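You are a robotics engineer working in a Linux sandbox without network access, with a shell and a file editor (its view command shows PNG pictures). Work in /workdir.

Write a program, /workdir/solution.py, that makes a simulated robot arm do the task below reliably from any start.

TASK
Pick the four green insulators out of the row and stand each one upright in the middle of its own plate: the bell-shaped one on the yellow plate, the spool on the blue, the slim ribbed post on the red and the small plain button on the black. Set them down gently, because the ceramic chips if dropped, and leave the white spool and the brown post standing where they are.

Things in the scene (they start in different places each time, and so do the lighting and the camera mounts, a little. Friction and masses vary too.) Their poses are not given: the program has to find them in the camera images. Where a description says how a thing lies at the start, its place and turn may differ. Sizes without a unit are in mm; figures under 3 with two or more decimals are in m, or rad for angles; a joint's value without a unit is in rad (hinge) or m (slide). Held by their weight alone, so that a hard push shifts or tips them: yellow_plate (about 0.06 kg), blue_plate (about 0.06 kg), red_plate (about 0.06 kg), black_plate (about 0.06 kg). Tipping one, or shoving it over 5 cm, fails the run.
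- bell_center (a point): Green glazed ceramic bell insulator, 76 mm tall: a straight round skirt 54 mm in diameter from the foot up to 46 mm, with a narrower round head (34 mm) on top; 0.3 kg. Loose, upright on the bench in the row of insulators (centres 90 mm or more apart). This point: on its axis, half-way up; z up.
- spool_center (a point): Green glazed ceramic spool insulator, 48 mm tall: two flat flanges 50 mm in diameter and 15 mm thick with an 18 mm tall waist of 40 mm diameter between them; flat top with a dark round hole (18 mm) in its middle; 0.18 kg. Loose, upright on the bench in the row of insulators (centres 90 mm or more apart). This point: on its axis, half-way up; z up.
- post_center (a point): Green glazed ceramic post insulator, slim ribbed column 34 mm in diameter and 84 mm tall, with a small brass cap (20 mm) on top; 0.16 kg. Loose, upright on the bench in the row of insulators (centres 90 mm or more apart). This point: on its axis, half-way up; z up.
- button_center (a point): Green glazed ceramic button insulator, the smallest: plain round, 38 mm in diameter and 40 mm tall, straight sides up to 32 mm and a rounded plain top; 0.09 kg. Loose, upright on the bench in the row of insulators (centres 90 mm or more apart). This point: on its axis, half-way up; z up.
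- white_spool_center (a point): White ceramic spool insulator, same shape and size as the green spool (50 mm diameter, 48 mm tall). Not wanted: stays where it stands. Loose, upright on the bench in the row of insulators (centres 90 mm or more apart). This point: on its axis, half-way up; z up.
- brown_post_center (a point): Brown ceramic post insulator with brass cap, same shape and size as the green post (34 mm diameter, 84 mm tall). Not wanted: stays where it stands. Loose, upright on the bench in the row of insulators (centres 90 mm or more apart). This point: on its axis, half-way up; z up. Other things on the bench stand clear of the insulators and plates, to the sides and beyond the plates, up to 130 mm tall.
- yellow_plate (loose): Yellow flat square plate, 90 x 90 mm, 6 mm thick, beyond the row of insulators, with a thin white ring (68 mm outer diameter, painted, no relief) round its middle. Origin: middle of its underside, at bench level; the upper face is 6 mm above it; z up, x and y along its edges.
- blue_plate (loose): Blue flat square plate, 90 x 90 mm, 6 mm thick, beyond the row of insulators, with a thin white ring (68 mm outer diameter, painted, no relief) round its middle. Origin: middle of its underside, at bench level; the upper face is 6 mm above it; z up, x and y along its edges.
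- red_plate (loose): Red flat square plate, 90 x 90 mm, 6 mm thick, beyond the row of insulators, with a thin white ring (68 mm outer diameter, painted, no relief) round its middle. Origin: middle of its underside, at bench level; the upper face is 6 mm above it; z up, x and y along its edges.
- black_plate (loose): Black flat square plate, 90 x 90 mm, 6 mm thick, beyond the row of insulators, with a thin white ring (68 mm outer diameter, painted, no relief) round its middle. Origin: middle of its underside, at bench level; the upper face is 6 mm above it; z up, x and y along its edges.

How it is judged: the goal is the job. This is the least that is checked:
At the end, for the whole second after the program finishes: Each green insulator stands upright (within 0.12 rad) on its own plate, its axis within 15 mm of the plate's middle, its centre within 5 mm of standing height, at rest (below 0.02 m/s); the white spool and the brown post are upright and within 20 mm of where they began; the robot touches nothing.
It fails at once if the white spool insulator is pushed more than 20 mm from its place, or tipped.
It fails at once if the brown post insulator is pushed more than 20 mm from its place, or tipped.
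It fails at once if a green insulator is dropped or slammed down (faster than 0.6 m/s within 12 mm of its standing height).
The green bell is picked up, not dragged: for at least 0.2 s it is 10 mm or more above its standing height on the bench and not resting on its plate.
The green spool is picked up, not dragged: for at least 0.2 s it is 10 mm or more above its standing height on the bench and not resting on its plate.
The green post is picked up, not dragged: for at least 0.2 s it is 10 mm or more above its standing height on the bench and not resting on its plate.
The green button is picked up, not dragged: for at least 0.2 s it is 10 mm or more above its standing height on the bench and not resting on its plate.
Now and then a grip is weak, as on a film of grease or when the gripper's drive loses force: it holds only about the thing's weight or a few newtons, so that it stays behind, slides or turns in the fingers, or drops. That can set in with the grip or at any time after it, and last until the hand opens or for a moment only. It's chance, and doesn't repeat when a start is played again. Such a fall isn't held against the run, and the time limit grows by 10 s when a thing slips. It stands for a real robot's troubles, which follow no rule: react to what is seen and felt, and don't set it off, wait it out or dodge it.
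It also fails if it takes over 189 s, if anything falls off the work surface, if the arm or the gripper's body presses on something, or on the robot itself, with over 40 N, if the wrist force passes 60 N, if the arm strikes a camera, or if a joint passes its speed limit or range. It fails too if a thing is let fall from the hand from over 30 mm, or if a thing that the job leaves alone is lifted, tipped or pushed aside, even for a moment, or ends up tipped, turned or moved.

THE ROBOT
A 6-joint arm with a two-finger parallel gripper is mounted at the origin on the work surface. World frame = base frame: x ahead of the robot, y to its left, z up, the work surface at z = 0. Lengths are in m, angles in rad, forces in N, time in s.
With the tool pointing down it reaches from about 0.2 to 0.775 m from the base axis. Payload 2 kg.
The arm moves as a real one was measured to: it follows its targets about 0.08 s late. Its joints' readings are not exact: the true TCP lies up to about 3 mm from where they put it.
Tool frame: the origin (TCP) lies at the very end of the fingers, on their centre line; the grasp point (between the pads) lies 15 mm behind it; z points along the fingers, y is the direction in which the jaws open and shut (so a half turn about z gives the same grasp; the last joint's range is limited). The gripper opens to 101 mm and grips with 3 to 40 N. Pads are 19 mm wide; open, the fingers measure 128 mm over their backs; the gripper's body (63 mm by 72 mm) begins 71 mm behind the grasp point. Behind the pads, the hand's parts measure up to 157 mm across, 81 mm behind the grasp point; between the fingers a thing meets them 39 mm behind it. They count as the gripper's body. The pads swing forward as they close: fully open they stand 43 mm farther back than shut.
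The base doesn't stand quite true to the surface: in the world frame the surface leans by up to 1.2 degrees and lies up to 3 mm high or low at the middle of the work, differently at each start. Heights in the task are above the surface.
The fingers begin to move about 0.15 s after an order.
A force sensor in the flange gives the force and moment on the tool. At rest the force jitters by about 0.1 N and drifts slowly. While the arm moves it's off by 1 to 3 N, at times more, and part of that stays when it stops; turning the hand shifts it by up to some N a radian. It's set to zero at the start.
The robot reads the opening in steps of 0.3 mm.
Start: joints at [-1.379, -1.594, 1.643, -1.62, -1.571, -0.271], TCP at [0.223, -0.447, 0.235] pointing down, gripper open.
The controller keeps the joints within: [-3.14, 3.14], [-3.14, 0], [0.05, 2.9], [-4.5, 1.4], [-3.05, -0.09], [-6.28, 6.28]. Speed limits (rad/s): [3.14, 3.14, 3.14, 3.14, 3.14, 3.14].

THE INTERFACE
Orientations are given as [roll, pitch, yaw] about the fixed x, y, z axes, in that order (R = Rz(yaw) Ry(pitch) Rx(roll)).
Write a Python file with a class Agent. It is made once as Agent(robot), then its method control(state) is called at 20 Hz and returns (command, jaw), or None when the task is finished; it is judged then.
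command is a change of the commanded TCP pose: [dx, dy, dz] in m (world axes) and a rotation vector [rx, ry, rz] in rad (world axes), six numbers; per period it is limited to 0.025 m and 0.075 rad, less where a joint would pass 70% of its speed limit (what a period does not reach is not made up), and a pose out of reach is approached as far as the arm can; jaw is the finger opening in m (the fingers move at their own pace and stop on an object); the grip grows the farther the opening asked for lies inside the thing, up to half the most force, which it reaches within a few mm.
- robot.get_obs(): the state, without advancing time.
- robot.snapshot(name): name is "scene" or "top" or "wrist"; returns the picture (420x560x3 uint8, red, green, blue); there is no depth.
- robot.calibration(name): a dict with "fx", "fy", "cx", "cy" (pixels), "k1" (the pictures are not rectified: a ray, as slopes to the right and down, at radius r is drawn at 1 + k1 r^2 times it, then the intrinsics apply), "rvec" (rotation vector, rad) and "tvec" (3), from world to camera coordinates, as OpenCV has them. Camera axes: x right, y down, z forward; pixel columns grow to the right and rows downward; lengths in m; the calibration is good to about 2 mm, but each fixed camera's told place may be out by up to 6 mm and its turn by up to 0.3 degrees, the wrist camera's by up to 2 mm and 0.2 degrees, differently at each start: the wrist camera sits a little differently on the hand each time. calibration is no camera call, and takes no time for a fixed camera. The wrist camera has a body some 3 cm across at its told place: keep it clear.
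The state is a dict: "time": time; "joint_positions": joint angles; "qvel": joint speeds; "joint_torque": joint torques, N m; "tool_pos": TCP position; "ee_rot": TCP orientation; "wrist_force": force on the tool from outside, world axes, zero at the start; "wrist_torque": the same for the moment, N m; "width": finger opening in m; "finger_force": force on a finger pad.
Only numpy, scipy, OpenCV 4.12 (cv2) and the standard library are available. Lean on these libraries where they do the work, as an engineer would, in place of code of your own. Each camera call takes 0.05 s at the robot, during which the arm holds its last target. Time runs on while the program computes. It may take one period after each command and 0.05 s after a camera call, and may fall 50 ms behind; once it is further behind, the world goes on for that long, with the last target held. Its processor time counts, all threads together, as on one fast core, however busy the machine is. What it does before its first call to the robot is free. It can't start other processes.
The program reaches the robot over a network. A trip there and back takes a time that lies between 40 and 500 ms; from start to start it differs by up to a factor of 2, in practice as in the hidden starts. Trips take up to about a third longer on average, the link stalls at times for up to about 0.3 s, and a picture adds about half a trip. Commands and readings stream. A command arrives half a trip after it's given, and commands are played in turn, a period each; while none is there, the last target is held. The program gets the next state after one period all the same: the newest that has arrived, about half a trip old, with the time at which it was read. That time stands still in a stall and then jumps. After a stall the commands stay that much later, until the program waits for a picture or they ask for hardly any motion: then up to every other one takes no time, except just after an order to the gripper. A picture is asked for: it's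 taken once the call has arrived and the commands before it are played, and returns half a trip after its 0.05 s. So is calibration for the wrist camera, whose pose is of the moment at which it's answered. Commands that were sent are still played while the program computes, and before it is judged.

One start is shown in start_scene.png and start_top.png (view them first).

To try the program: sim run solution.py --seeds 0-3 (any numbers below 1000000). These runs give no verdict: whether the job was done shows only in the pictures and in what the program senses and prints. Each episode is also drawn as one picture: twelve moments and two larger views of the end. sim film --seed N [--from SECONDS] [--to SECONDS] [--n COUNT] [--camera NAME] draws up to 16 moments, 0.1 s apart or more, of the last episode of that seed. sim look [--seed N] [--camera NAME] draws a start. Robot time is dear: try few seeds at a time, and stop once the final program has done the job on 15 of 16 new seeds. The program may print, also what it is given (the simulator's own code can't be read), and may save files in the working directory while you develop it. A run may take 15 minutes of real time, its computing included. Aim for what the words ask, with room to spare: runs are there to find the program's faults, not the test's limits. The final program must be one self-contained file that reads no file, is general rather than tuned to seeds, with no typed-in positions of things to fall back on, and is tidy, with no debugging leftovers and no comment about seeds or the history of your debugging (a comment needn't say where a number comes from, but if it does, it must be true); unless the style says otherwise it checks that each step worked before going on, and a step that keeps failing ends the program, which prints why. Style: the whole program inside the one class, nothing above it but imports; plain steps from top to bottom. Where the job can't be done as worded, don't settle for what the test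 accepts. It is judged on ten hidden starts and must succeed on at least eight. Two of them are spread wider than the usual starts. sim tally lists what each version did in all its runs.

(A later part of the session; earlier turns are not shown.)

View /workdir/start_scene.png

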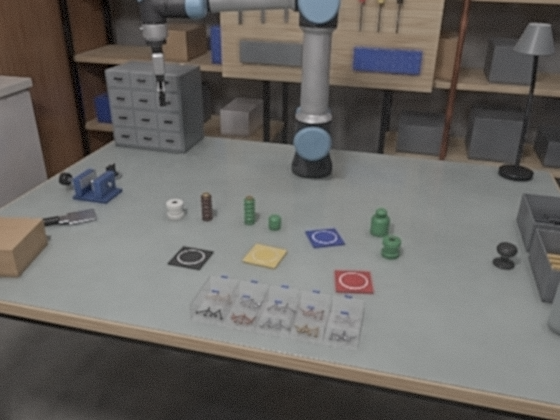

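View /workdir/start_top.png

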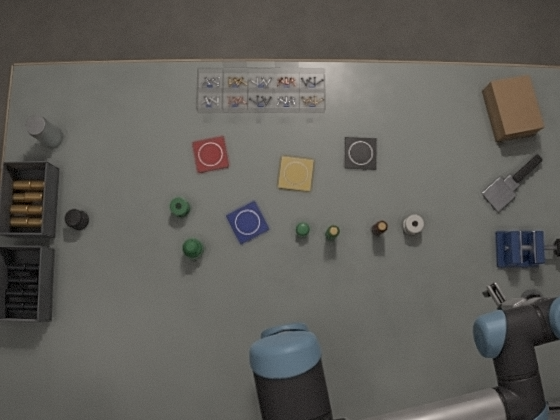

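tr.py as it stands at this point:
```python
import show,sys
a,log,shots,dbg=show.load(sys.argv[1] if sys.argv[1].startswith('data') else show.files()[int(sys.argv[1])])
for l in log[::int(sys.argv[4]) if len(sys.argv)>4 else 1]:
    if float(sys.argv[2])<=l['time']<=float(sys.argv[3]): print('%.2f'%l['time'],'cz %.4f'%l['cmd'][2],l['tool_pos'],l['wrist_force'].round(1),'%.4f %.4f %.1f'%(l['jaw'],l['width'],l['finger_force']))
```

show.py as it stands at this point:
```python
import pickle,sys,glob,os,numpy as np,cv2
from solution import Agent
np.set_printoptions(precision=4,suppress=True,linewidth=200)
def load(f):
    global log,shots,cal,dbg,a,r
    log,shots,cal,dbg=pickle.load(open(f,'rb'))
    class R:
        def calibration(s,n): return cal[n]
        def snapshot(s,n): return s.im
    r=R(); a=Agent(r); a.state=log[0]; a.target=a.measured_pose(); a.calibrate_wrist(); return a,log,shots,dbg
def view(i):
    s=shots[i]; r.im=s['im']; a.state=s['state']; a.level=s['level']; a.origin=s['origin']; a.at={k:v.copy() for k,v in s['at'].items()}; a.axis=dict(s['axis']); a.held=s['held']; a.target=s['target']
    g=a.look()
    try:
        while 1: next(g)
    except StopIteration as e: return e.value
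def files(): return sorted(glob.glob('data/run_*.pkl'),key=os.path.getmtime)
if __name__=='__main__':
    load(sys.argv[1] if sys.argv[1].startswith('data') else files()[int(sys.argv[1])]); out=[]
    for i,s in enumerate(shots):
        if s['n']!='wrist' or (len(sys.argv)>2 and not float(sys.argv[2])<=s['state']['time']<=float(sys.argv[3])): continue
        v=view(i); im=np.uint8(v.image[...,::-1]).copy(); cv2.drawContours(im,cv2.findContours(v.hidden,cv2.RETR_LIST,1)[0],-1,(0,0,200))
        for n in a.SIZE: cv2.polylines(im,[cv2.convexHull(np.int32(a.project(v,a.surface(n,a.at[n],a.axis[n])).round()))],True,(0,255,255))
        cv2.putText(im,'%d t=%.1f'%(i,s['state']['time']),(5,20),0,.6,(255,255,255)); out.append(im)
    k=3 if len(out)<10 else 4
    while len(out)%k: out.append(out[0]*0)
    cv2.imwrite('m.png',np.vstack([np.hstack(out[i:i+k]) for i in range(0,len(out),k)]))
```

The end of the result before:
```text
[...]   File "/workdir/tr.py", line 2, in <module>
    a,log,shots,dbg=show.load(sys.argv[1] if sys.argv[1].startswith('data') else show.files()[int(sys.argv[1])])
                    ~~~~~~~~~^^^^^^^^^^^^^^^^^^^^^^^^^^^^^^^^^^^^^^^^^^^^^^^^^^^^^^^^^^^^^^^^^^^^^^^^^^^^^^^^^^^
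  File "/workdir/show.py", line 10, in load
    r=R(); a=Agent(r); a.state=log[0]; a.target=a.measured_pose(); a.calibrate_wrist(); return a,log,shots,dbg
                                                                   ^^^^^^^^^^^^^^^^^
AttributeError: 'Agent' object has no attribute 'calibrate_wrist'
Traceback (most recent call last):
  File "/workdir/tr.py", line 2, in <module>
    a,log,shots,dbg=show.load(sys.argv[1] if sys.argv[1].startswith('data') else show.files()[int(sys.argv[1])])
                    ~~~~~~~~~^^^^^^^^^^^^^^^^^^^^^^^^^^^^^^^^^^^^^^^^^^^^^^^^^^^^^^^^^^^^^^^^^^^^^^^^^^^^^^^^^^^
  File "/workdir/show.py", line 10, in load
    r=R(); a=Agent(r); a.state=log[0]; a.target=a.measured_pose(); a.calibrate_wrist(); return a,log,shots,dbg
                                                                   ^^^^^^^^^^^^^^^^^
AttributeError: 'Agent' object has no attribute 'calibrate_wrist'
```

```bash
cd /workdir; sed -i 's/a.target=a.measured_pose(); a.calibrate_wrist()/a.calibrate()/; s/a.surface(n,a.at\[n\],a.axis\[n\])/a.circles(n,a.at[n],a.axis[n]).reshape(-1,3)/' show.py
python3 tr.py data/run_216436440.pkl 48.9 51.2 2; echo; python3 tr.py data/run_216436976.pkl 69.2 72.3 4; echo;  python3 tr.py data/run_216436976.pkl 16 21 4
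cat > knock.txt <<'E'
_Log=Agent
class Agent(_Log):
    def run(s):
        s.calibrate(); s.find_things(); yield from s.survey()
        n=KNOCK; yield from s.confirm_standing(n); home=s.at[n].copy(); h=s.HEIGHT[n]; r=s.RADIUS[n]
        keep=s.axis[n]; s.axis[n]=np.array([0,1.,0]); spot,d=s.clear_spot(n); s.axis[n]=keep; yaw=s.heading(-d)
        dia,tips=s.GRIP[n]
        yield from s.pick(n,s.at[n]+(tips-h/2)*s.UP,dia,(s.best_yaw(n,s.at[n]),0)); yield from s.carry(n,spot,yaw); yield from s.set_down(n,spot,h/2); yield from s.let_go()
        att=(yaw,s.RIGHTING_PITCH+np.pi/2)
        yield from s.pick(n,s.lying_grip_point(n)+s.rotation(att).apply([0,0,.006]),2*r,att)
        yield from s.move_held(n,[*spot,h/2+.02]); yield from s.move_held(n,[*spot,h/2+.02],(yaw,s.RIGHTING_PITCH)); yield from s.move_held(n,[*spot,r+.012]); yield from s.set_down(n,spot,r); yield from s.let_go()
        yield from s.search(n)
        yield from s.pick(n,s.lying_grip_point(n)-.008*s.UP,2*r,(s.heading(-s.axis[n]),0)); yield from s.carry(n,home,ANG); yield from s.set_down(n,home[:2],r); yield from s.let_go()
        s.say('--- recovery'); s.axis[n]=s.UP; s.at[n][2]=h/2
        yield from s.deliver(n)
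E
(cat dev.py knock.txt; echo "KNOCK='post'; ANG=0.4") > knock.py;  sim run knock.py --seeds 10
```

```text
48.95 cz 0.0201 [ 0.4495 -0.2661  0.0201] [-3.4 -0.7  0.3] 0.0320 0.0639 0.0
49.02 cz 0.0201 [ 0.4495 -0.2661  0.0201] [-3.8 -0.5 -0. ] 0.0320 0.0639 0.0
49.15 cz 0.0201 [ 0.4495 -0.2661  0.0201] [-3.8 -0.7  0.3] 0.0320 0.0639 0.0
49.24 cz 0.0201 [ 0.4495 -0.2661  0.0201] [-3.7 -0.6  0. ] 0.0320 0.0639 0.0
49.33 cz 0.0201 [ 0.4495 -0.2661  0.0201] [-3.6 -0.7 -0.1] 0.0320 0.0559 0.0
49.44 cz 0.0201 [ 0.4495 -0.2661  0.0201] [-3.7 -0.5 -0. ] 0.0320 0.0420 0.0
49.54 cz 0.0201 [ 0.4497 -0.2663  0.0204] [-4.1 -0.1  4.3] 0.0320 0.0364 17.7
49.65 cz 0.0201 [ 0.4497 -0.2663  0.0204] [-4.1 -0.2  4.3] 0.0320 0.0364 17.7
49.74 cz 0.0208 [ 0.4496 -0.2661  0.0202] [-3.7 -0.6  0.1] 0.0320 0.0372 3.2
49.85 cz 0.0245 [ 0.4496 -0.2661  0.0201] [-3.8 -0.5  0.4] 0.0320 0.0375 2.5
49.95 cz 0.0312 [ 0.4496 -0.2661  0.0201] [-3.8 -0.5  0.2] 0.0320 0.0375 2.5
50.03 cz 0.0385 [ 0.4496 -0.2661  0.0201] [-3.9 -0.7  0.2] 0.0320 0.0375 2.5
50.14 cz 0.0440 [ 0.4495 -0.266   0.0204] [-3.8 -0.4 -0.4] 0.0320 0.0375 2.3
50.24 cz 0.0460 [ 0.4495 -0.266   0.0228] [-3.7 -0.3 -0.6] 0.0320 0.0369 3.3
50.34 cz 0.0461 [ 0.4496 -0.266   0.0283] [-3.1 -0.  -1.1] 0.0320 0.0369 2.3
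50.42 cz 0.0461 [ 0.4498 -0.2661  0.0337] [-4.   0.3  1.9] 0.0320 0.0329 1.9
50.54 cz 0.0461 [ 0.4499 -0.2662  0.0419] [-3.5  0.4  0.3] 0.0581 0.0321 0.0
50.64 cz 0.0461 [ 0.45   -0.2663  0.0453] [-3.5 -0.7 -0. ] 0.0581 0.0321 0.0
50.75 cz 0.0461 [ 0.4499 -0.2662  0.0461] [-3.7 -0.4 -0.2] 0.0581 0.0321 0.0
50.84 cz 0.0461 [ 0.4499 -0.2662  0.0461] [-3.6 -0.4 -0.3] 0.0581 0.0321 0.0
50.92 cz 0.0461 [ 0.4499 -0.2662  0.0461] [-3.6 -0.4 -0.5] 0.0581 0.0321 0.0
51.04 cz 0.0461 [ 0.4499 -0.2662  0.0461] [-3.5 -0.4 -0.1] 0.0581 0.0412 0.0
51.15 cz 0.0464 [ 0.4499 -0.2662  0.0461] [-3.7 -0.5 -0.3] 0.0581 0.0551 0.0

69.22 cz 0.0743 [ 0.4294 -0.1715  0.0893] [-3.3 -0.2  0.3] 0.0600 0.0599 0.0
69.44 cz 0.0684 [ 0.4294 -0.1714  0.083 ] [-3.1  0.6  1. ] 0.0600 0.0599 0.0
69.65 cz 0.0626 [ 0.4295 -0.1713  0.0769] [-3.3  0.   0.1] 0.0600 0.0599 0.0
69.84 cz 0.0585 [ 0.4296 -0.1712  0.0714] [-3.5  0.8 -0.1] 0.0600 0.0599 0.0
70.04 cz 0.0582 [ 0.4297 -0.1711  0.0655] [-3.1  0.4 -0.1] 0.0600 0.0599 0.0
70.23 cz 0.0582 [ 0.4297 -0.171   0.0602] [-3.3  0.1 -0.3] 0.0600 0.0599 0.0
70.43 cz 0.0582 [ 0.4297 -0.171   0.0582] [-3.3  0.1  0.3] 0.0280 0.0599 0.0
70.64 cz 0.0582 [ 0.4297 -0.171   0.0582] [-3.2  0.4  0.1] 0.0280 0.0599 0.0
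70.84 cz 0.0582 [ 0.4297 -0.171   0.0582] [-3.2  0.4  0. ] 0.0280 0.0599 0.0
71.03 cz 0.0582 [ 0.4297 -0.171   0.0582] [-3.4  0.7 -0.2] 0.0280 0.0477 0.0
71.22 cz 0.0582 [ 0.4299 -0.1711  0.0584] [-4.   0.8  4.5] 0.0280 0.0329 17.9
71.40 cz 0.0582 [ 0.4298 -0.1711  0.0583] [-3.1  0.2  0.5] 0.0595 0.0335 5.3
71.65 cz 0.0582 [ 0.4298 -0.1711  0.0583] [-3.2  0.1  0.5] 0.0595 0.0338 3.9
71.80 cz 0.0582 [ 0.4298 -0.1711  0.0583] [-3.1  0.1  0.6] 0.0595 0.0338 3.9
72.03 cz 0.0582 [ 0.4297 -0.171   0.0582] [-3.4  0.3  0.6] 0.0595 0.0460 0.0
72.24 cz 0.0671 [ 0.4297 -0.171   0.0582] [-3.6  0.3  0.6] 0.0595 0.0594 0.0

16.12 cz 0.0593 [0.5464 0.2426 0.0598] [-3.7  0.7  0.1] 0.0600 0.0599 0.0
16.31 cz 0.0593 [0.5464 0.2426 0.0593] [-3.4  0.9  0.2] 0.0280 0.0599 0.0
16.52 cz 0.0593 [0.5464 0.2426 0.0593] [-3.3  0.8  0.3] 0.0280 0.0599 0.0
16.70 cz 0.0593 [0.5464 0.2426 0.0593] [-3.2  0.7  0. ] 0.0280 0.0596 0.0
16.93 cz 0.0593 [0.5466 0.2426 0.0594] [-7.5  0.4 12.4] 0.0280 0.0324 18.2
17.13 cz 0.0595 [0.5466 0.2426 0.0596] [-4.3 -0.   3.7] 0.0280 0.0324 17.5
17.28 cz 0.0669 [0.5466 0.2426 0.0596] [-4.3 -0.2  3.6] 0.0280 0.0324 17.5
17.51 cz 0.0809 [0.5466 0.2426 0.0596] [-4.2  0.2  3.9] 0.0280 0.0324 17.5
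17.70 cz 0.0853 [0.5462 0.2425 0.0607] [-3.4  0.3 -3.8] 0.0280 0.0324 18.7
17.93 cz 0.0853 [0.5461 0.2423 0.0738] [-3.1  1.  -3.1] 0.0280 0.0324 18.7
18.12 cz 0.0853 [0.5461 0.2423 0.084 ] [-3.3  0.6 -2.9] 0.0280 0.0324 18.7
18.32 cz 0.0854 [0.546  0.2422 0.0851] [-3.4  0.4 -3.1] 0.0280 0.0324 18.7
18.53 cz 0.0857 [0.5459 0.2422 0.0851] [-3.4  0.3 -2.9] 0.0280 0.0324 18.7
18.73 cz 0.0861 [0.5461 0.2426 0.0851] [-3.6 -0.  -3. ] 0.0280 0.0324 18.7
18.93 cz 0.0864 [0.5505 0.2537 0.0853] [-3.8 -0.1 -1.5] 0.0280 0.0324 18.7
19.12 cz 0.0867 [0.5548 0.2766 0.0856] [-1.7 -0.3 -3.6] 0.0280 0.0318 21.1
19.32 cz 0.0871 [0.5553 0.3004 0.0859] [-2.9 -0.1 -3. ] 0.0280 0.0318 21.1
19.52 cz 0.0874 [0.5553 0.3243 0.0863] [-3.9  0.8 -3.7] 0.0280 0.0318 21.1
19.73 cz 0.0876 [0.5553 0.3482 0.0866] [-2.9  0.4 -2.8] 0.0280 0.0318 21.1
19.93 cz 0.0876 [0.5556 0.372  0.0869] [-3.3  0.7 -3.1] 0.0280 0.0318 21.1
20.10 cz 0.0876 [0.5569 0.3904 0.0873] [-3.8  1.8 -2.7] 0.0280 0.0318 21.1
20.92 cz 0.0876 [0.5576 0.3958 0.0873] [-3.1  0.6 -2.8] 0.0280 0.0318 21.1
seed 10: ran (141.82 s, 0.66 s of it while the program computed)
  peaks (forces smoothed over 0.04 s; joint_speed as a share of its limit): {'wrist_N': 26.24, 'joint_speed': 0.41}
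  printed:
    data/run_216686767.pkl
    [ 10.0 s] DBG bench +2.0 mm, lean 0.88, rays 23 unseen [] worst 0.7
    [ 12.8 s] DBG confirm post [-1.5 -0.6  0. ] err 0.12 n 48
    [ 26.9 s] DBG set the post down, -0.0 mm from the height expected
    [ 45.9 s] DBG set the post down, -0.9 mm from the height expected
    [ 55.8 s] DBG fits [(5.08, 1.0), (0.48, 1.0), (0.48, 1.0), (0.48, 1.0), (0.9, 1.0), (0.9, 1.0), (0.9, 1.0)]
    [ 55.8 s] DBG search post [ 0.3548 -0.0694  0.0165] [ 0.2   0.98 -0.  ] err 0.48
    [ 71.0 s] DBG set the post down, +0.0 mm from the height expected
    [ 72.9 s] --- recovery
    [ 74.6 s] DBG confirm post [14.4  8.1  0. ] err 4.33 n 48
    [ 79.1 s] DBG fits [(4.74, 1.0), (0.79, 1.0), (0.79, 1.0), (0.4, 1.0), (0.4, 1.0), (0.4, 1.0), (0.79, 1.0)]
    [ 79.1 s] DBG search post [ 0.4395 -0.0806  0.0162] [-0.92 -0.38  0.01] err 0.40
    [ 79.1 s] the post has fallen over: moving it into the clear
    [ 93.2 s] DBG set the post down, -1.0 mm from the height expected
    [100.6 s] DBG fits [(4.84, 1.0), (0.74, 1.0), (0.74, 1.0), (0.74, 1.0), (0.39, 1.0), (0.39, 1.0), (0.39, 1.0)]
    [100.6 s] DBG search post [ 0.3414 -0.1053  0.0165] [-0.3  -0.95  0.01] err 0.39
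    [100.6 s] standing the post up
    [114.4 s] DBG in hand post [-1.5  0.4 -4.1] [-0.01 -0.03  1.  ] err 0.21 n 39
    [117.1 s] DBG set the post down, +4.2 mm from the height expected
    [122.1 s] DBG confirm post [-2.9 -0.3  0. ] err 0.10 n 48
    [133.3 s] DBG in hand post [-1.9  0.6 -1.2] [0.02 0.03 1.  ] err 0.39 n 38
    [137.4 s] DBG set the post down, +1.3 mm from the height expected
    [140.2 s] DBG confirm post [-2.7 -0.5  0. ] err 0.30 n 48
    [140.2 s] DBG plate red [-1.2 -2.5]
    [140.2 s] the post stands 2.5 mm from the middle of the red plate
seed 10 drawn, picture: /workdir/pics/film_12_10.png
1 run
```

```bash
cd /workdir; python3 show.py -1 72 125; sim film --seed 10 --from 100 --to 122 --n 12; sim tally; python3 tr.py -1 103 120 5
```

View /workdir/m.png

```text
picture: /workdir/pics/part_0_10.png
version 1, probe.py: 1 runs, on seeds 1; peak wrist force 0 N, highest fall 0 mm, largest shift of a thing to be left alone 0 mm
version 2, dev.py: 1 runs, on seeds 1; peak wrist force 20 N, highest fall 0 mm, largest shift of a thing to be left alone 0 mm
version 3, dev.py: 3 runs, on seeds 1-3; peak wrist force 26 N, highest fall 0 mm, largest shift of a thing to be left alone 0 mm
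version 4, dev.py: 4 runs, on seeds 4-7; peak wrist force 17 N, highest fall 0 mm, largest shift of a thing to be left alone 0 mm
version 5, knock.py: 1 runs, on seeds 10; peak wrist force 12 N, highest fall 0 mm, largest shift of a thing to be left alone 0 mm
version 6, knock.py: 1 runs, on seeds 11; peak wrist force 10 N, highest fall 0 mm, largest shift of a thing to be left alone 0 mm
version 7, knock.py: 1 runs, on seeds 10; peak wrist force 26 N, highest fall 0 mm, largest shift of a thing to be left alone 0 mm
The program as it stands hasn't run.
103.09 cz 0.1436 [ 0.3696 -0.106   0.1433] [ 3.5 -1.4 -0. ] 0.0600 0.0599 0.0
103.34 cz 0.1434 [ 0.3597 -0.1019  0.1434] [ 3.8 -1.3 -0.5] 0.0600 0.0599 0.0
103.60 cz 0.1219 [ 0.3498 -0.0978  0.1436] [ 2.4 -1.4 -0.6] 0.0600 0.0599 0.0
103.83 cz 0.0855 [ 0.3463 -0.0964  0.1435] [ 3.2 -0.9 -0.1] 0.0600 0.0599 0.0
104.11 cz 0.0533 [ 0.3461 -0.0963  0.1252] [ 3.6 -0.5  0.7] 0.0600 0.0599 0.0
104.32 cz 0.0491 [ 0.3457 -0.096   0.0952] [ 2.9 -0.2  0.9] 0.0600 0.0599 0.0
104.61 cz 0.0491 [ 0.3451 -0.0955  0.056 ] [ 3.5 -0.3 -0.7] 0.0600 0.0599 0.0
104.86 cz 0.0488 [ 0.345  -0.0955  0.0491] [ 2.7 -0.9 -0.3] 0.0600 0.0599 0.0
105.10 cz 0.0433 [ 0.3451 -0.0955  0.0491] [ 2.8 -0.8  0.1] 0.0600 0.0599 0.0
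105.34 cz 0.0360 [ 0.3451 -0.0955  0.049 ] [ 2.7 -0.5  0. ] 0.0600 0.0599 0.0
105.61 cz 0.0287 [ 0.345  -0.0955  0.044 ] [ 3.5 -0.8  0.2] 0.0600 0.0599 0.0
105.86 cz 0.0214 [ 0.3449 -0.0954  0.0367] [ 3.3 -1.1 -0.6] 0.0600 0.0599 0.0
106.09 cz 0.0150 [ 0.3448 -0.0953  0.0299] [ 2.8 -1.7 -0.2] 0.0600 0.0599 0.0
106.35 cz 0.0141 [ 0.3447 -0.0953  0.0224] [ 2.8 -0.5 -0. ] 0.0600 0.0599 0.0
106.60 cz 0.0141 [ 0.3446 -0.0952  0.0157] [ 2.6 -1.4 -0. ] 0.0600 0.0599 0.0
106.84 cz 0.0141 [ 0.3446 -0.0952  0.0141] [ 3.2 -0.8 -0.3] 0.0280 0.0599 0.0
107.11 cz 0.0141 [ 0.3446 -0.0952  0.0141] [ 3.2 -1.  -0.1] 0.0280 0.0599 0.0
107.35 cz 0.0141 [ 0.3446 -0.0952  0.0141] [ 3.5 -0.8 -0.4] 0.0280 0.0528 0.0
107.61 cz 0.0141 [ 0.3447 -0.0952  0.0142] [ 3.3 -1.1  3.2] 0.0280 0.0329 19.4
107.86 cz 0.0164 [ 0.3447 -0.0952  0.0142] [ 3.2 -0.6  2.8] 0.0280 0.0329 19.4
108.09 cz 0.0339 [ 0.3447 -0.0952  0.0142] [ 3.2 -1.   2.9] 0.0280 0.0329 19.4
108.36 cz 0.0529 [ 0.3446 -0.0952  0.0167] [ 3.  -1.  -2.7] 0.0280 0.0329 19.1
108.59 cz 0.0576 [ 0.3448 -0.0954  0.0325] [ 2.9 -0.6 -2.4] 0.0280 0.0329 19.1
108.85 cz 0.0576 [ 0.3451 -0.0956  0.052 ] [ 2.9 -0.6 -2.1] 0.0280 0.0329 19.1
109.08 cz 0.0576 [ 0.3451 -0.0957  0.0575] [ 3.  -1.  -2.5] 0.0280 0.0329 19.1
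109.33 cz 0.0574 [ 0.3451 -0.0956  0.0575] [ 3.1 -1.4 -2.7] 0.0280 0.0329 19.1
109.61 cz 0.0571 [ 0.3451 -0.0957  0.0575] [ 3.  -0.7 -2.7] 0.0280 0.0329 19.1
109.86 cz 0.0568 [ 0.3448 -0.0964  0.0572] [ 3.2 -1.4 -2.5] 0.0280 0.0329 19.1
110.11 cz 0.0565 [ 0.3445 -0.0974  0.057 ] [ 2.2 -1.4 -3.3] 0.0280 0.0329 19.1
110.35 cz 0.0562 [ 0.3442 -0.0983  0.0567] [ 2.7 -1.3 -2.6] 0.0280 0.0329 19.1
110.60 cz 0.0559 [ 0.3439 -0.0993  0.0565] [ 3.3 -1.5 -2.9] 0.0280 0.0329 19.1
110.83 cz 0.0556 [ 0.3436 -0.1002  0.0562] [ 2.7 -1.8 -2.9] 0.0280 0.0329 19.0
111.08 cz 0.0553 [ 0.3433 -0.1012  0.0559] [ 3.4 -1.5 -2.3] 0.0280 0.0329 19.0
111.34 cz 0.0550 [ 0.3429 -0.1022  0.0556] [ 2.5 -1.5 -2.3] 0.0280 0.0329 19.0
111.60 cz 0.0547 [ 0.3426 -0.1032  0.0552] [ 2.8 -2.4 -2.2] 0.0280 0.0329 19.0
111.83 cz 0.0545 [ 0.3423 -0.1042  0.055 ] [ 2.6 -2.6 -2. ] 0.0280 0.0329 19.0
112.11 cz 0.0542 [ 0.3419 -0.1053  0.0546] [ 2.5 -2.  -1.8] 0.0280 0.0329 19.0
112.33 cz 0.0539 [ 0.3416 -0.1061  0.0544] [ 2.3 -2.6 -2.2] 0.0280 0.0329 19.0
112.58 cz 0.0536 [ 0.3413 -0.1072  0.0541] [ 2.  -2.7 -2. ] 0.0280 0.0329 19.0
112.86 cz 0.0533 [ 0.341  -0.1083  0.0537] [ 2.3 -2.3 -1.2] 0.0280 0.0329 19.0
113.10 cz 0.0530 [ 0.3407 -0.1093  0.0534] [ 2.4 -3.3 -1. ] 0.0280 0.0329 19.0
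113.36 cz 0.0530 [ 0.3403 -0.1103  0.0531] [ 2.4 -2.9 -0.6] 0.0280 0.0329 19.0
113.61 cz 0.0530 [ 0.34   -0.1111  0.0528] [ 2.4 -2.8 -1.1] 0.0280 0.0329 19.0
114.42 cz 0.0530 [ 0.34   -0.1114  0.0528] [ 2.1 -3.1 -0.6] 0.0280 0.0329 19.0
114.67 cz 0.0529 [ 0.34   -0.1114  0.0528] [ 2.1 -2.6 -0.5] 0.0280 0.0329 19.0
114.92 cz 0.0514 [ 0.34   -0.1114  0.0528] [ 2.  -2.7 -0.3] 0.0280 0.0329 19.0
115.17 cz 0.0494 [ 0.34   -0.1114  0.0528] [ 1.8 -2.8 -0.6] 0.0280 0.0329 19.0
115.44 cz 0.0474 [ 0.34   -0.1114  0.0514] [ 2.3 -2.5 -0.4] 0.0280 0.0329 19.0
115.68 cz 0.0454 [ 0.34   -0.1114  0.0494] [ 1.9 -3.  -0.4] 0.0280 0.0329 19.0
115.94 cz 0.0434 [ 0.34   -0.1114  0.0474] [ 2.2 -2.2 -0.3] 0.0280 0.0329 19.0
116.17 cz 0.0414 [ 0.3399 -0.1113  0.0455] [ 2.1 -2.3 -0.6] 0.0280 0.0329 19.0
116.44 cz 0.0395 [ 0.3399 -0.1113  0.0434] [ 1.9 -3.1 -0.9] 0.0280 0.0329 19.0
116.66 cz 0.0390 [ 0.3399 -0.1113  0.0417] [ 2.3 -2.  -0.7] 0.0280 0.0329 19.0
116.93 cz 0.0385 [ 0.3399 -0.1113  0.0395] [ 2.2 -2.5 -0.4] 0.0280 0.0329 19.0
117.17 cz 0.0392 [ 0.3401 -0.1115  0.0392] [ 1.6 -1.8  5.7] 0.0589 0.0329 19.5
117.43 cz 0.0392 [ 0.3402 -0.1117  0.0391] [ 1.  -0.6 11.9] 0.0589 0.0329 19.9
117.68 cz 0.0392 [ 0.34   -0.1114  0.0392] [ 2.2 -2.3  1.2] 0.0589 0.0381 0.0
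117.92 cz 0.0435 [ 0.34   -0.1114  0.0392] [ 2.5 -2.7  1.3] 0.0589 0.0591 0.0
118.18 cz 0.0765 [ 0.34   -0.1114  0.0392] [ 2.2 -2.7  1.2] 0.0589 0.0591 0.0
118.43 cz 0.1138 [ 0.3398 -0.1114  0.0424] [ 2.5 -2.3  0.5] 0.0589 0.0591 0.0
118.68 cz 0.1421 [ 0.3404 -0.1117  0.0727] [ 2.9 -1.1  0.3] 0.0589 0.0591 0.0
118.90 cz 0.1436 [ 0.3409 -0.112   0.105 ] [ 2.2 -2.2 -0.2] 0.0600 0.0591 0.0
119.19 cz 0.1436 [ 0.3415 -0.1123  0.1409] [ 2.3 -2.5  1.6] 0.0600 0.0591 0.0
119.43 cz 0.1436 [ 0.3413 -0.1121  0.1435] [ 1.9 -2.2  0.4] 0.0600 0.0599 0.0
119.68 cz 0.1436 [ 0.3415 -0.1115  0.1435] [ 2.1 -2.4  0.4] 0.0600 0.0599 0.0
119.92 cz 0.1436 [ 0.3417 -0.1107  0.1436] [ 2.4 -2.   0.6] 0.0600 0.0599 0.0
Traceback (most recent call last):
  File "/workdir/show.py", line 23, in <module>
    for n in a.SIZE: cv2.polylines(im,[cv2.convexHull(np.int32(a.project(v,a.circles(n,a.at[n],a.axis[n]).reshape(-1,3)).round()))],True,(0,255,255))
             ^^^^^^
AttributeError: 'Agent' object has no attribute 'SIZE'
```

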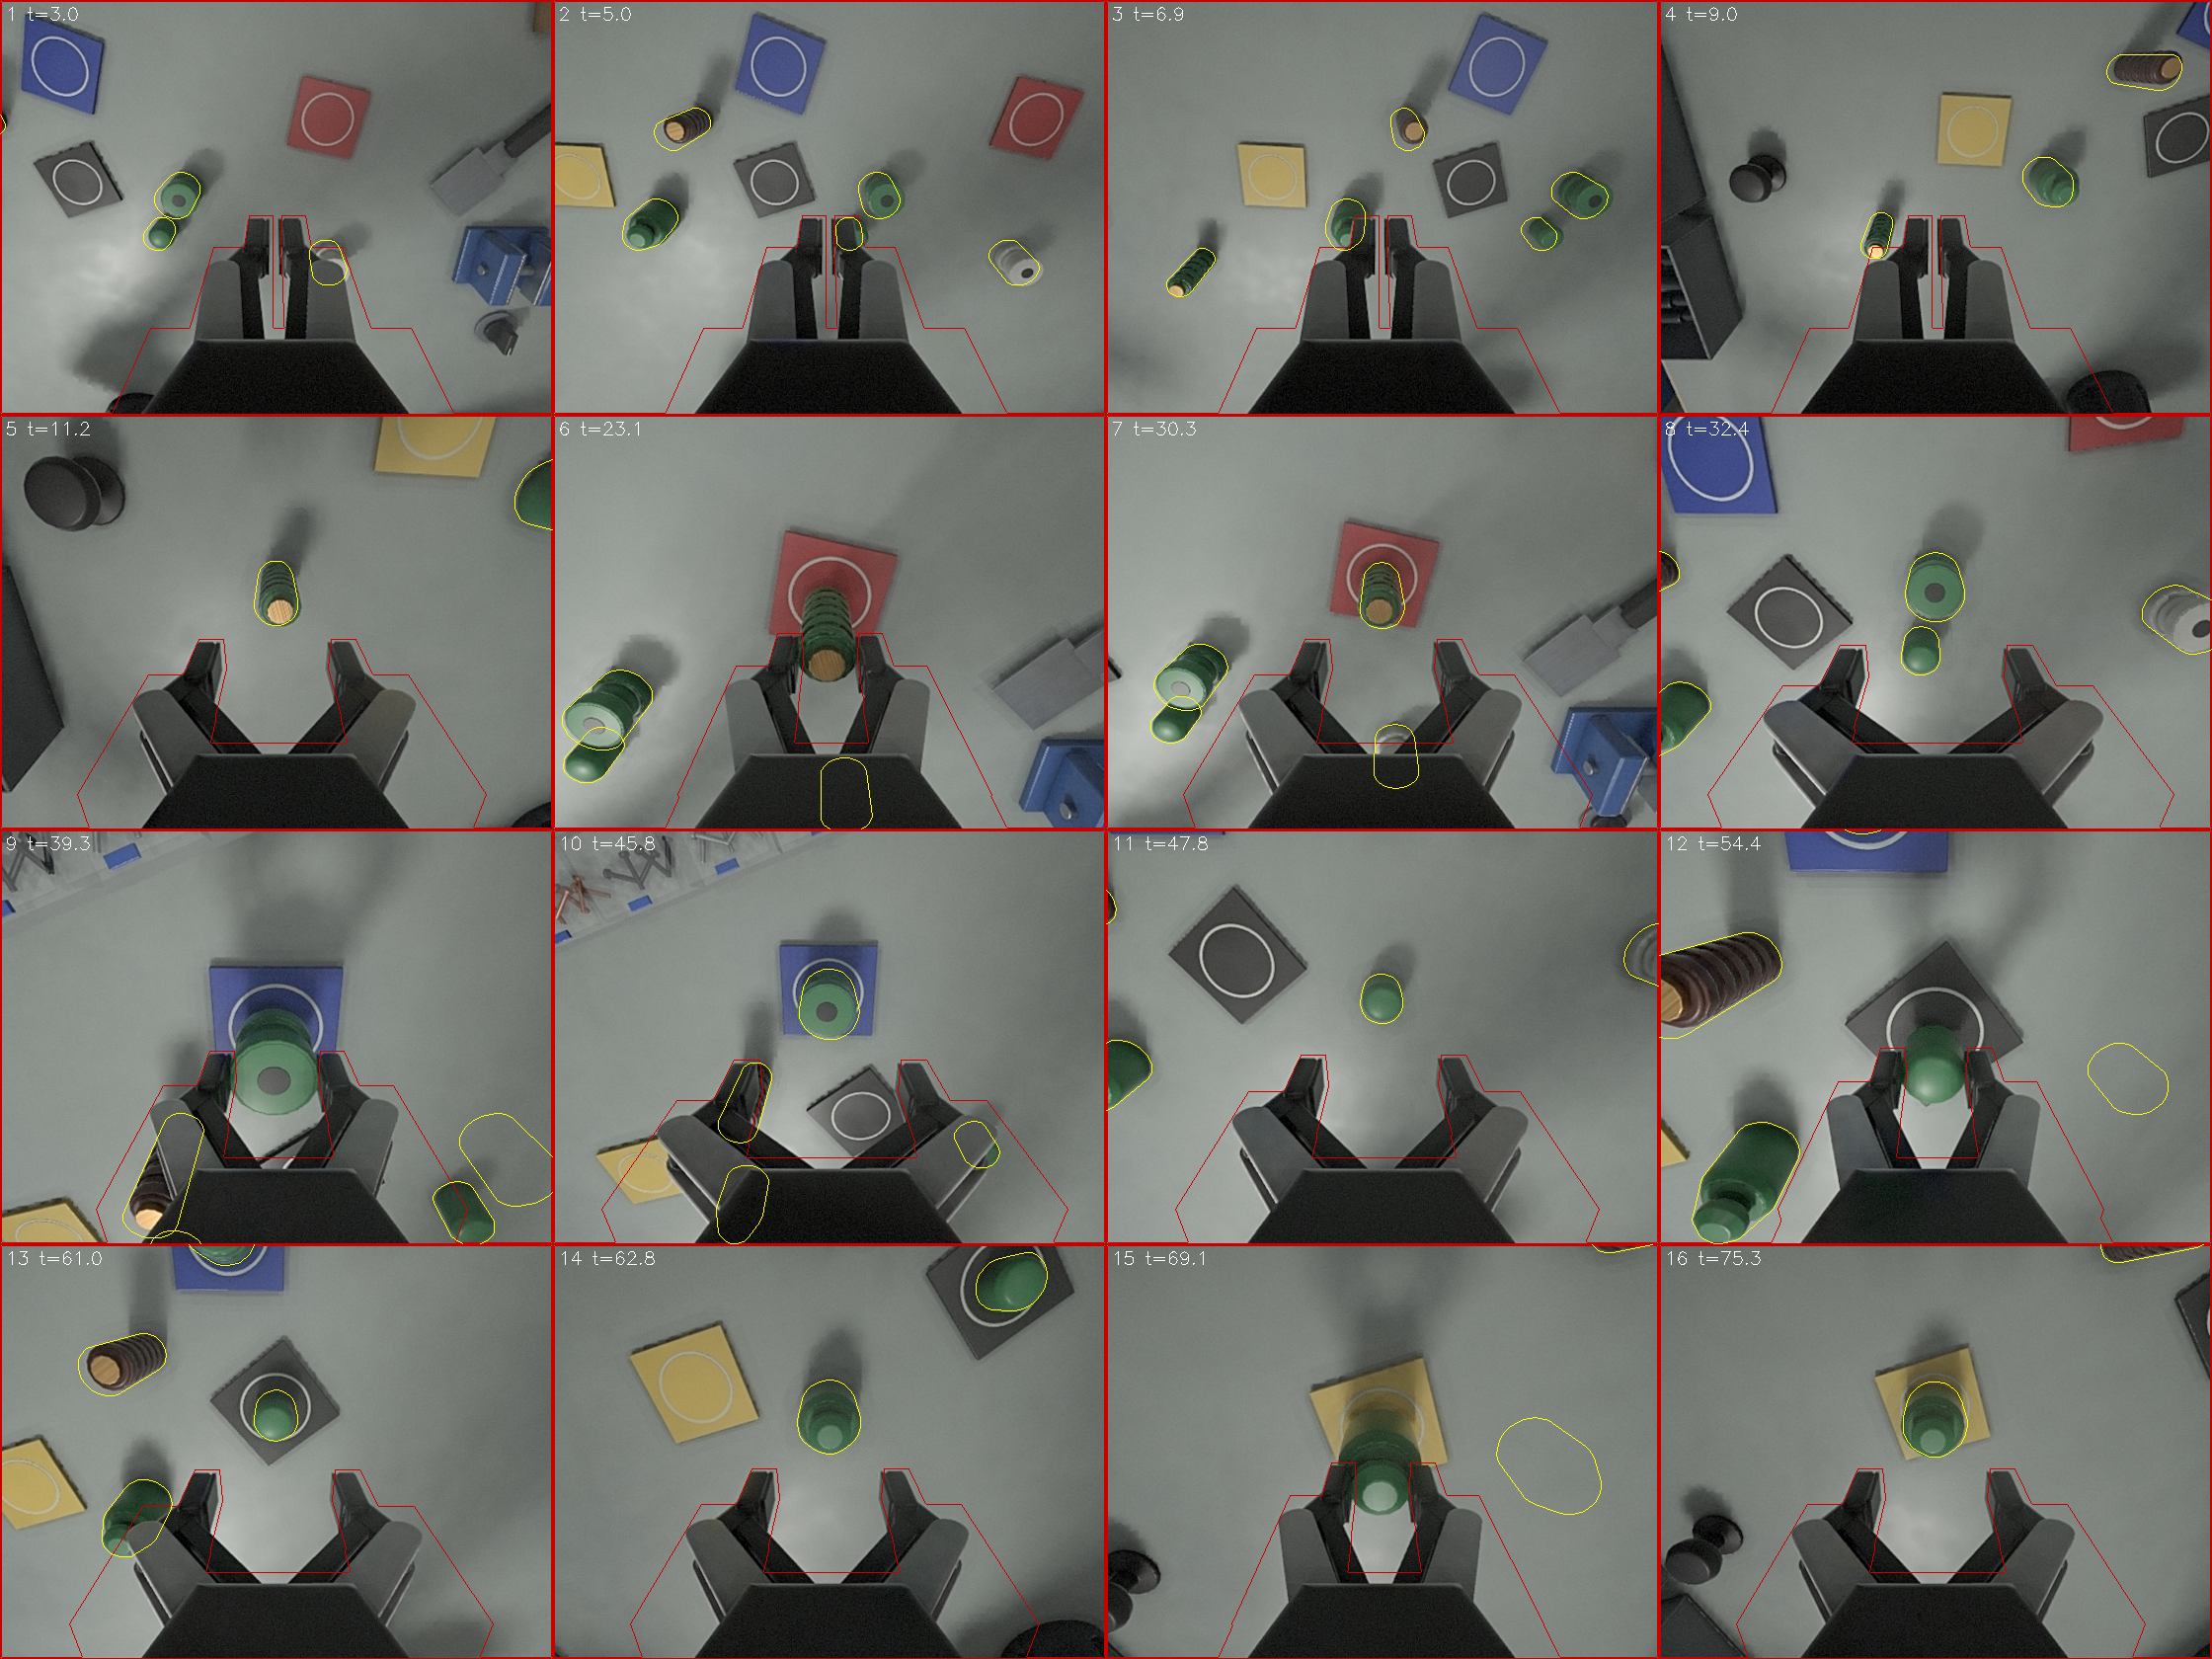

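```bash
cd /workdir; sed -i 's/a.SIZE/a.HEIGHT/' show.py; python3 show.py -1 72 125
```

View /workdir/m.png

View /workdir/pics/part_0_10.png

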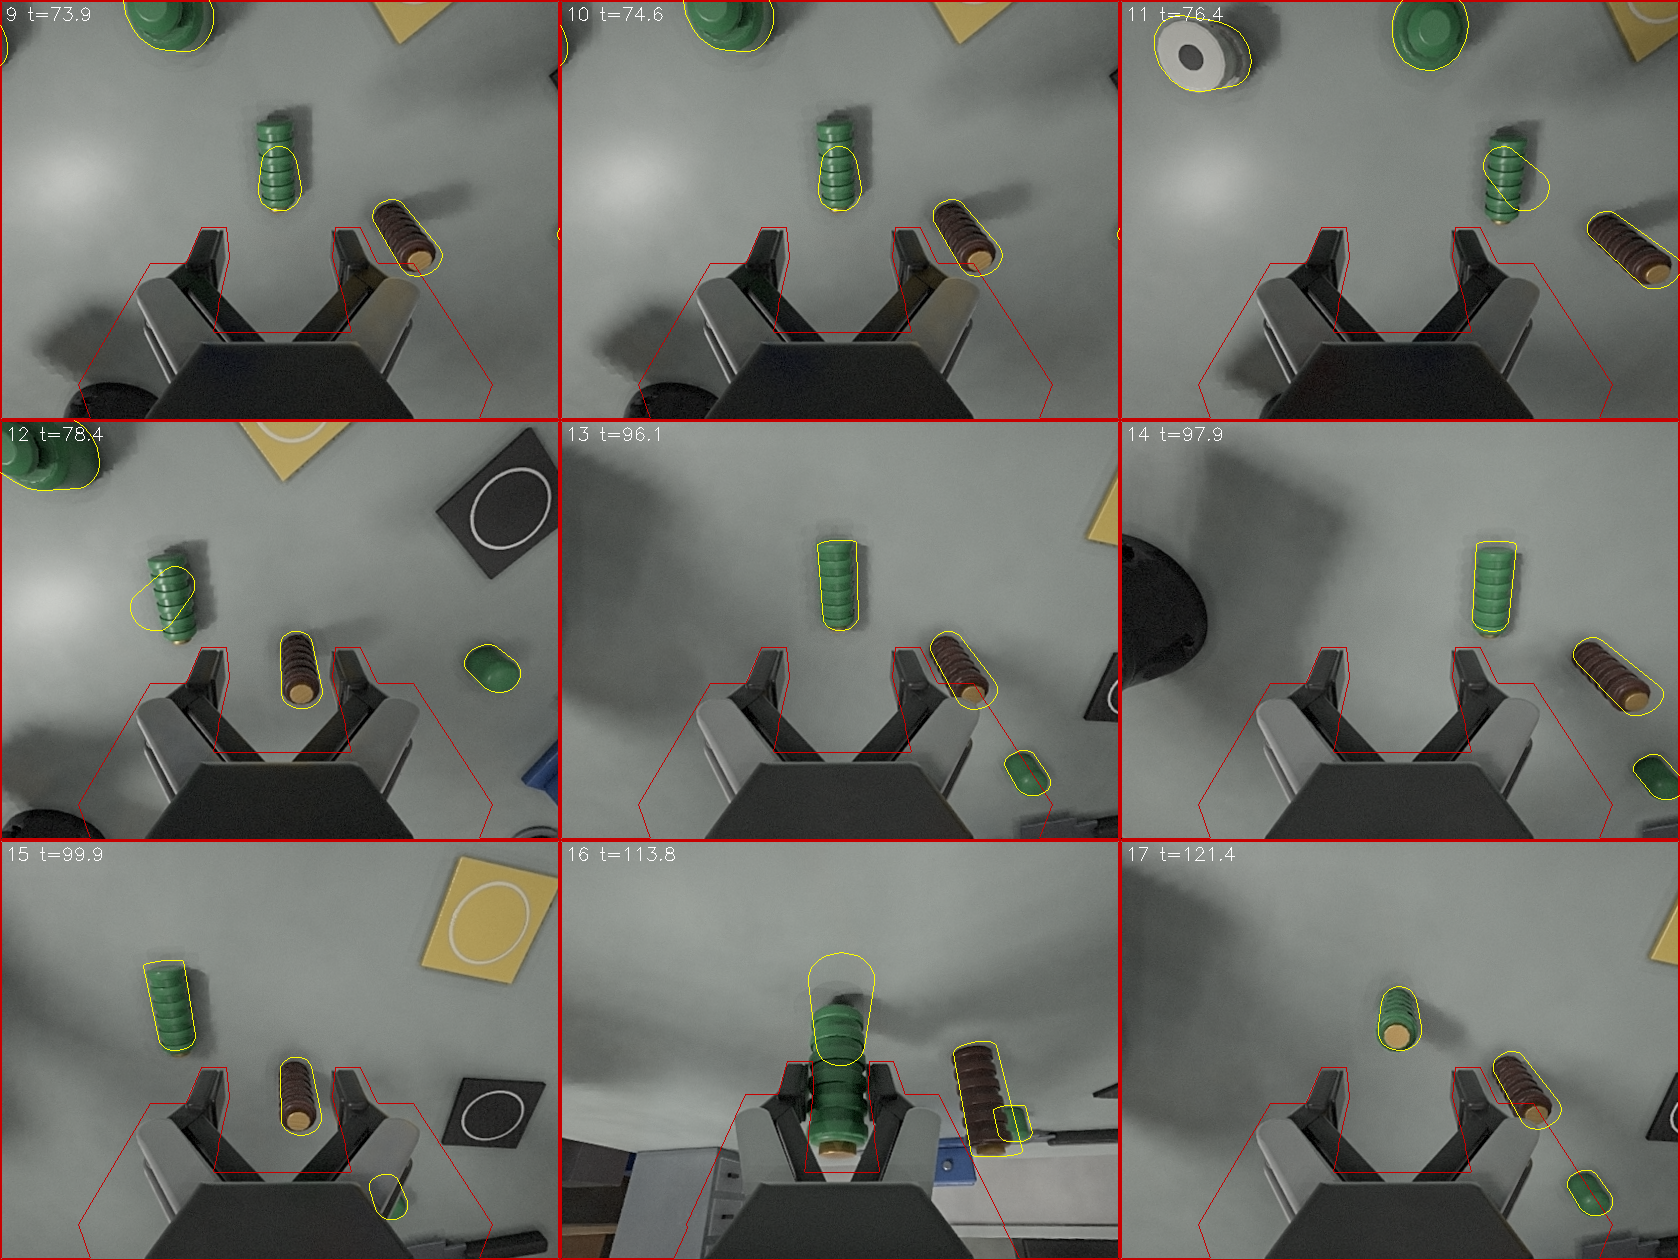

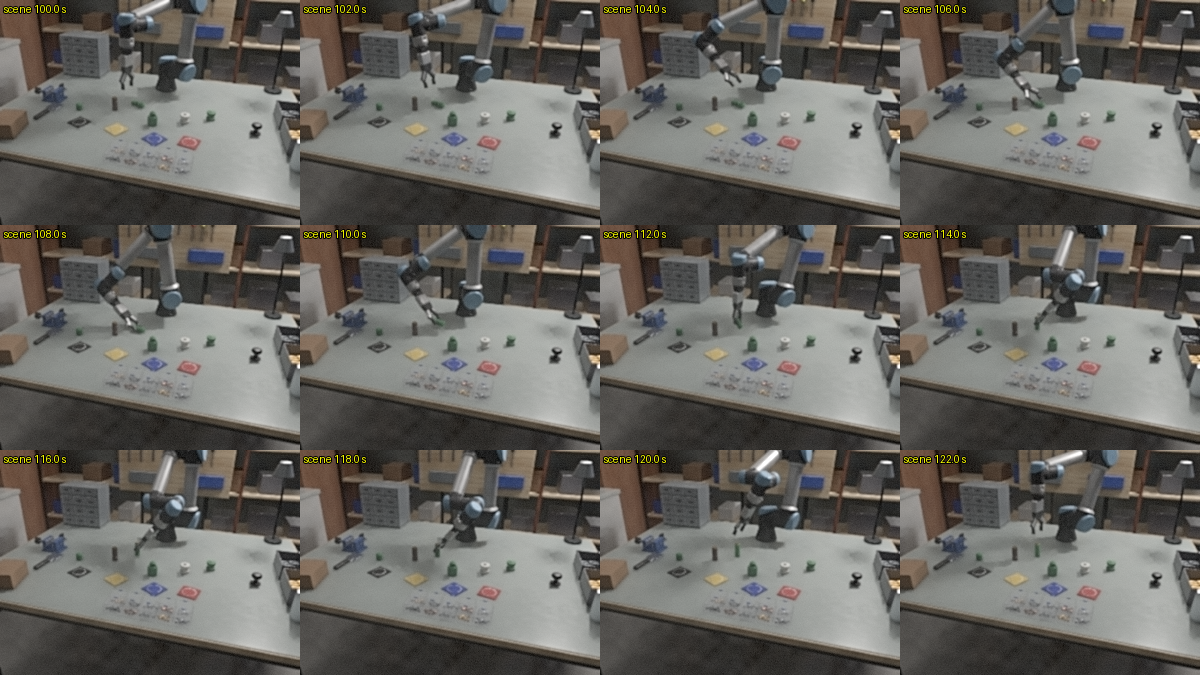

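```bash
cd /workdir; python3 tr.py data/run_216436976.pkl 18.6 19.35; cat > d.py <<'E'
import show,pickle,numpy as np,itertools,sys
for f in show.files()[int(sys.argv[1]):]:
    log=pickle.load(open(f,'rb'))[0]; print(f)
    for k,g in itertools.groupby(log,key=lambda l:l['finger_force']>.1 and l['jaw']<l['width']):
        g=list(g)
        if k and len(g)>8:
            seq=[(round(1000*w,1),len(x:=list(gg)),round(float(np.median([l['finger_force'] for l in x])),1)) for w,gg in itertools.groupby(g[3:],key=lambda l:l['width'])]
            print('   t=%.1f'%g[0]['time'],seq,'minF %.1f'%min(l['finger_force'] for l in g[3:]))
E
python3 d.py 0; sim film --seed 7 --from 18.7 --to 19.3 --n 6 --camera wrist
```

```text
18.62 cz 0.0859 [0.5459 0.2422 0.085 ] [-3.4  0.3 -3.2] 0.0280 0.0324 18.7
18.67 cz 0.0860 [0.5459 0.2423 0.085 ] [-3.3  0.1 -3.1] 0.0280 0.0324 18.7
18.73 cz 0.0861 [0.5461 0.2426 0.0851] [-3.6 -0.  -3. ] 0.0280 0.0324 18.7
18.77 cz 0.0862 [0.5464 0.2434 0.0851] [-3.2 -0.3 -3.2] 0.0280 0.0324 18.7
18.82 cz 0.0862 [0.5473 0.2453 0.0851] [-3.3 -0.3 -2. ] 0.0280 0.0324 18.7
18.88 cz 0.0863 [0.5488 0.2492 0.0852] [-3.6 -0.3 -2.6] 0.0280 0.0324 18.7
18.93 cz 0.0864 [0.5505 0.2537 0.0853] [-3.8 -0.1 -1.5] 0.0280 0.0324 18.7
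18.97 cz 0.0865 [0.5518 0.2581 0.0854] [-3.  -0.6 -2.7] 0.0280 0.0324 18.7
19.02 cz 0.0866 [0.5534 0.2647 0.0855] [-2.3  0.1 -3.1] 0.0280 0.0324 18.7
19.07 cz 0.0867 [0.5543 0.2706 0.0856] [-3.   0.2 -1.7] 0.0280 0.0321 18.4
19.12 cz 0.0867 [0.5548 0.2766 0.0856] [-1.7 -0.3 -3.6] 0.0280 0.0318 21.1
19.18 cz 0.0868 [0.5551 0.2825 0.0857] [-2.7 -0.3 -3.5] 0.0280 0.0318 21.1
19.23 cz 0.0869 [0.5552 0.2885 0.0858] [-2.7  0.  -2.8] 0.0280 0.0318 21.1
19.27 cz 0.0870 [0.5553 0.2945 0.0859] [-3.8 -0.6 -2.4] 0.0280 0.0318 21.1
19.32 cz 0.0871 [0.5553 0.3004 0.0859] [-2.9 -0.1 -3. ] 0.0280 0.0318 21.1
data/run_215779734.pkl
   t=13.2 [(32.9, 217, 18.5)] minF 18.5
data/run_215937996.pkl
   t=13.8 [(48.8, 137, 20.2)] minF 18.6
   t=28.7 [(32.9, 135, 18.6)] minF 17.6
   t=43.2 [(32.4, 11, 17.2), (32.1, 48, 18.9), (31.8, 48, 21.8)] minF 17.2
   t=56.0 [(36.4, 11, 17.5), (36.1, 140, 18.7)] minF 17.5
data/run_215938322.pkl
   t=14.8 [(32.9, 260, 18.6)] minF 18.6
   t=36.1 [(48.8, 139, 20.3)] minF 18.6
   t=51.7 [(36.4, 130, 18.7)] minF 17.9
   t=66.4 [(32.4, 128, 18.8)] minF 17.3
data/run_215937862.pkl
   t=14.0 [(32.4, 10, 17.4), (32.1, 154, 18.9)] minF 17.4
   t=29.4 [(32.9, 159, 18.5)] minF 18.4
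   t=45.4 [(36.4, 196, 18.7)] minF 17.8
   t=63.1 [(49.1, 9, 18.5), (48.8, 186, 20.4)] minF 18.5
data/run_216436676.pkl
   t=15.5 [(49.1, 10, 18.4), (48.8, 143, 20.4)] minF 18.4
   t=32.9 [(36.4, 163, 18.7)] minF 17.7
   t=51.3 [(32.9, 173, 18.6)] minF 18.4
   t=69.4 [(32.4, 160, 18.7)] minF 17.5
data/run_216436639.pkl
   t=15.2 [(36.4, 245, 18.7)] minF 18.4
   t=36.5 [(32.4, 11, 17.3), (32.1, 146, 18.8)] minF 17.3
   t=53.2 [(48.8, 176, 20.1)] minF 18.8
   t=71.4 [(32.9, 239, 18.5)] minF 18.4
data/run_216436976.pkl
   t=16.9 [(32.4, 40, 18.7), (32.1, 1, 18.4), (31.8, 105, 21.1)] minF 17.5
   t=34.8 [(36.1, 146, 18.7)] minF 18.5
   t=52.8 [(49.1, 11, 18.1), (48.8, 156, 20.2)] minF 18.1
   t=82.3 [(32.9, 169, 18.6)] minF 17.8
data/run_216436440.pkl
   t=15.2 [(49.1, 10, 18.8), (48.8, 132, 20.4)] minF 18.8
   t=31.7 [(32.9, 168, 18.5)] minF 17.7
   t=49.5 [(36.4, 1, 17.7), (36.6, 1, 9.7), (37.2, 2, 2.9), (37.5, 7, 2.5), (37.2, 1, 1.9), (36.9, 3, 2.5), (36.4, 1, 2.2), (32.9, 1, 1.9)] minF 1.9
   t=61.1 [(36.4, 10, 18.5), (36.1, 144, 18.6), (36.4, 2, 18.9)] minF 18.4
   t=78.3 [(32.4, 174, 18.7)] minF 18.0
data/run_216565109.pkl
   t=16.7 [(3.1, 17, 0.2)] minF 0.1
   t=30.0 [(32.9, 190, 18.6)] minF 17.6
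data/run_216632947.pkl
   t=23.7 [(32.9, 201, 18.6)] minF 18.3
data/run_216686767.pkl
   t=17.1 [(32.9, 195, 18.6)] minF 17.8
   t=34.7 [(33.2, 220, 18.6)] minF 18.1
   t=60.6 [(32.9, 205, 18.6)] minF 17.6
   t=84.1 [(32.9, 180, 18.6)] minF 17.6
   t=107.5 [(32.9, 177, 19.0)] minF 19.0
   t=126.3 [(32.9, 208, 18.6)] minF 17.3
picture: /workdir/pics/part_1_7.png
```

View /workdir/pics/part_1_7.png

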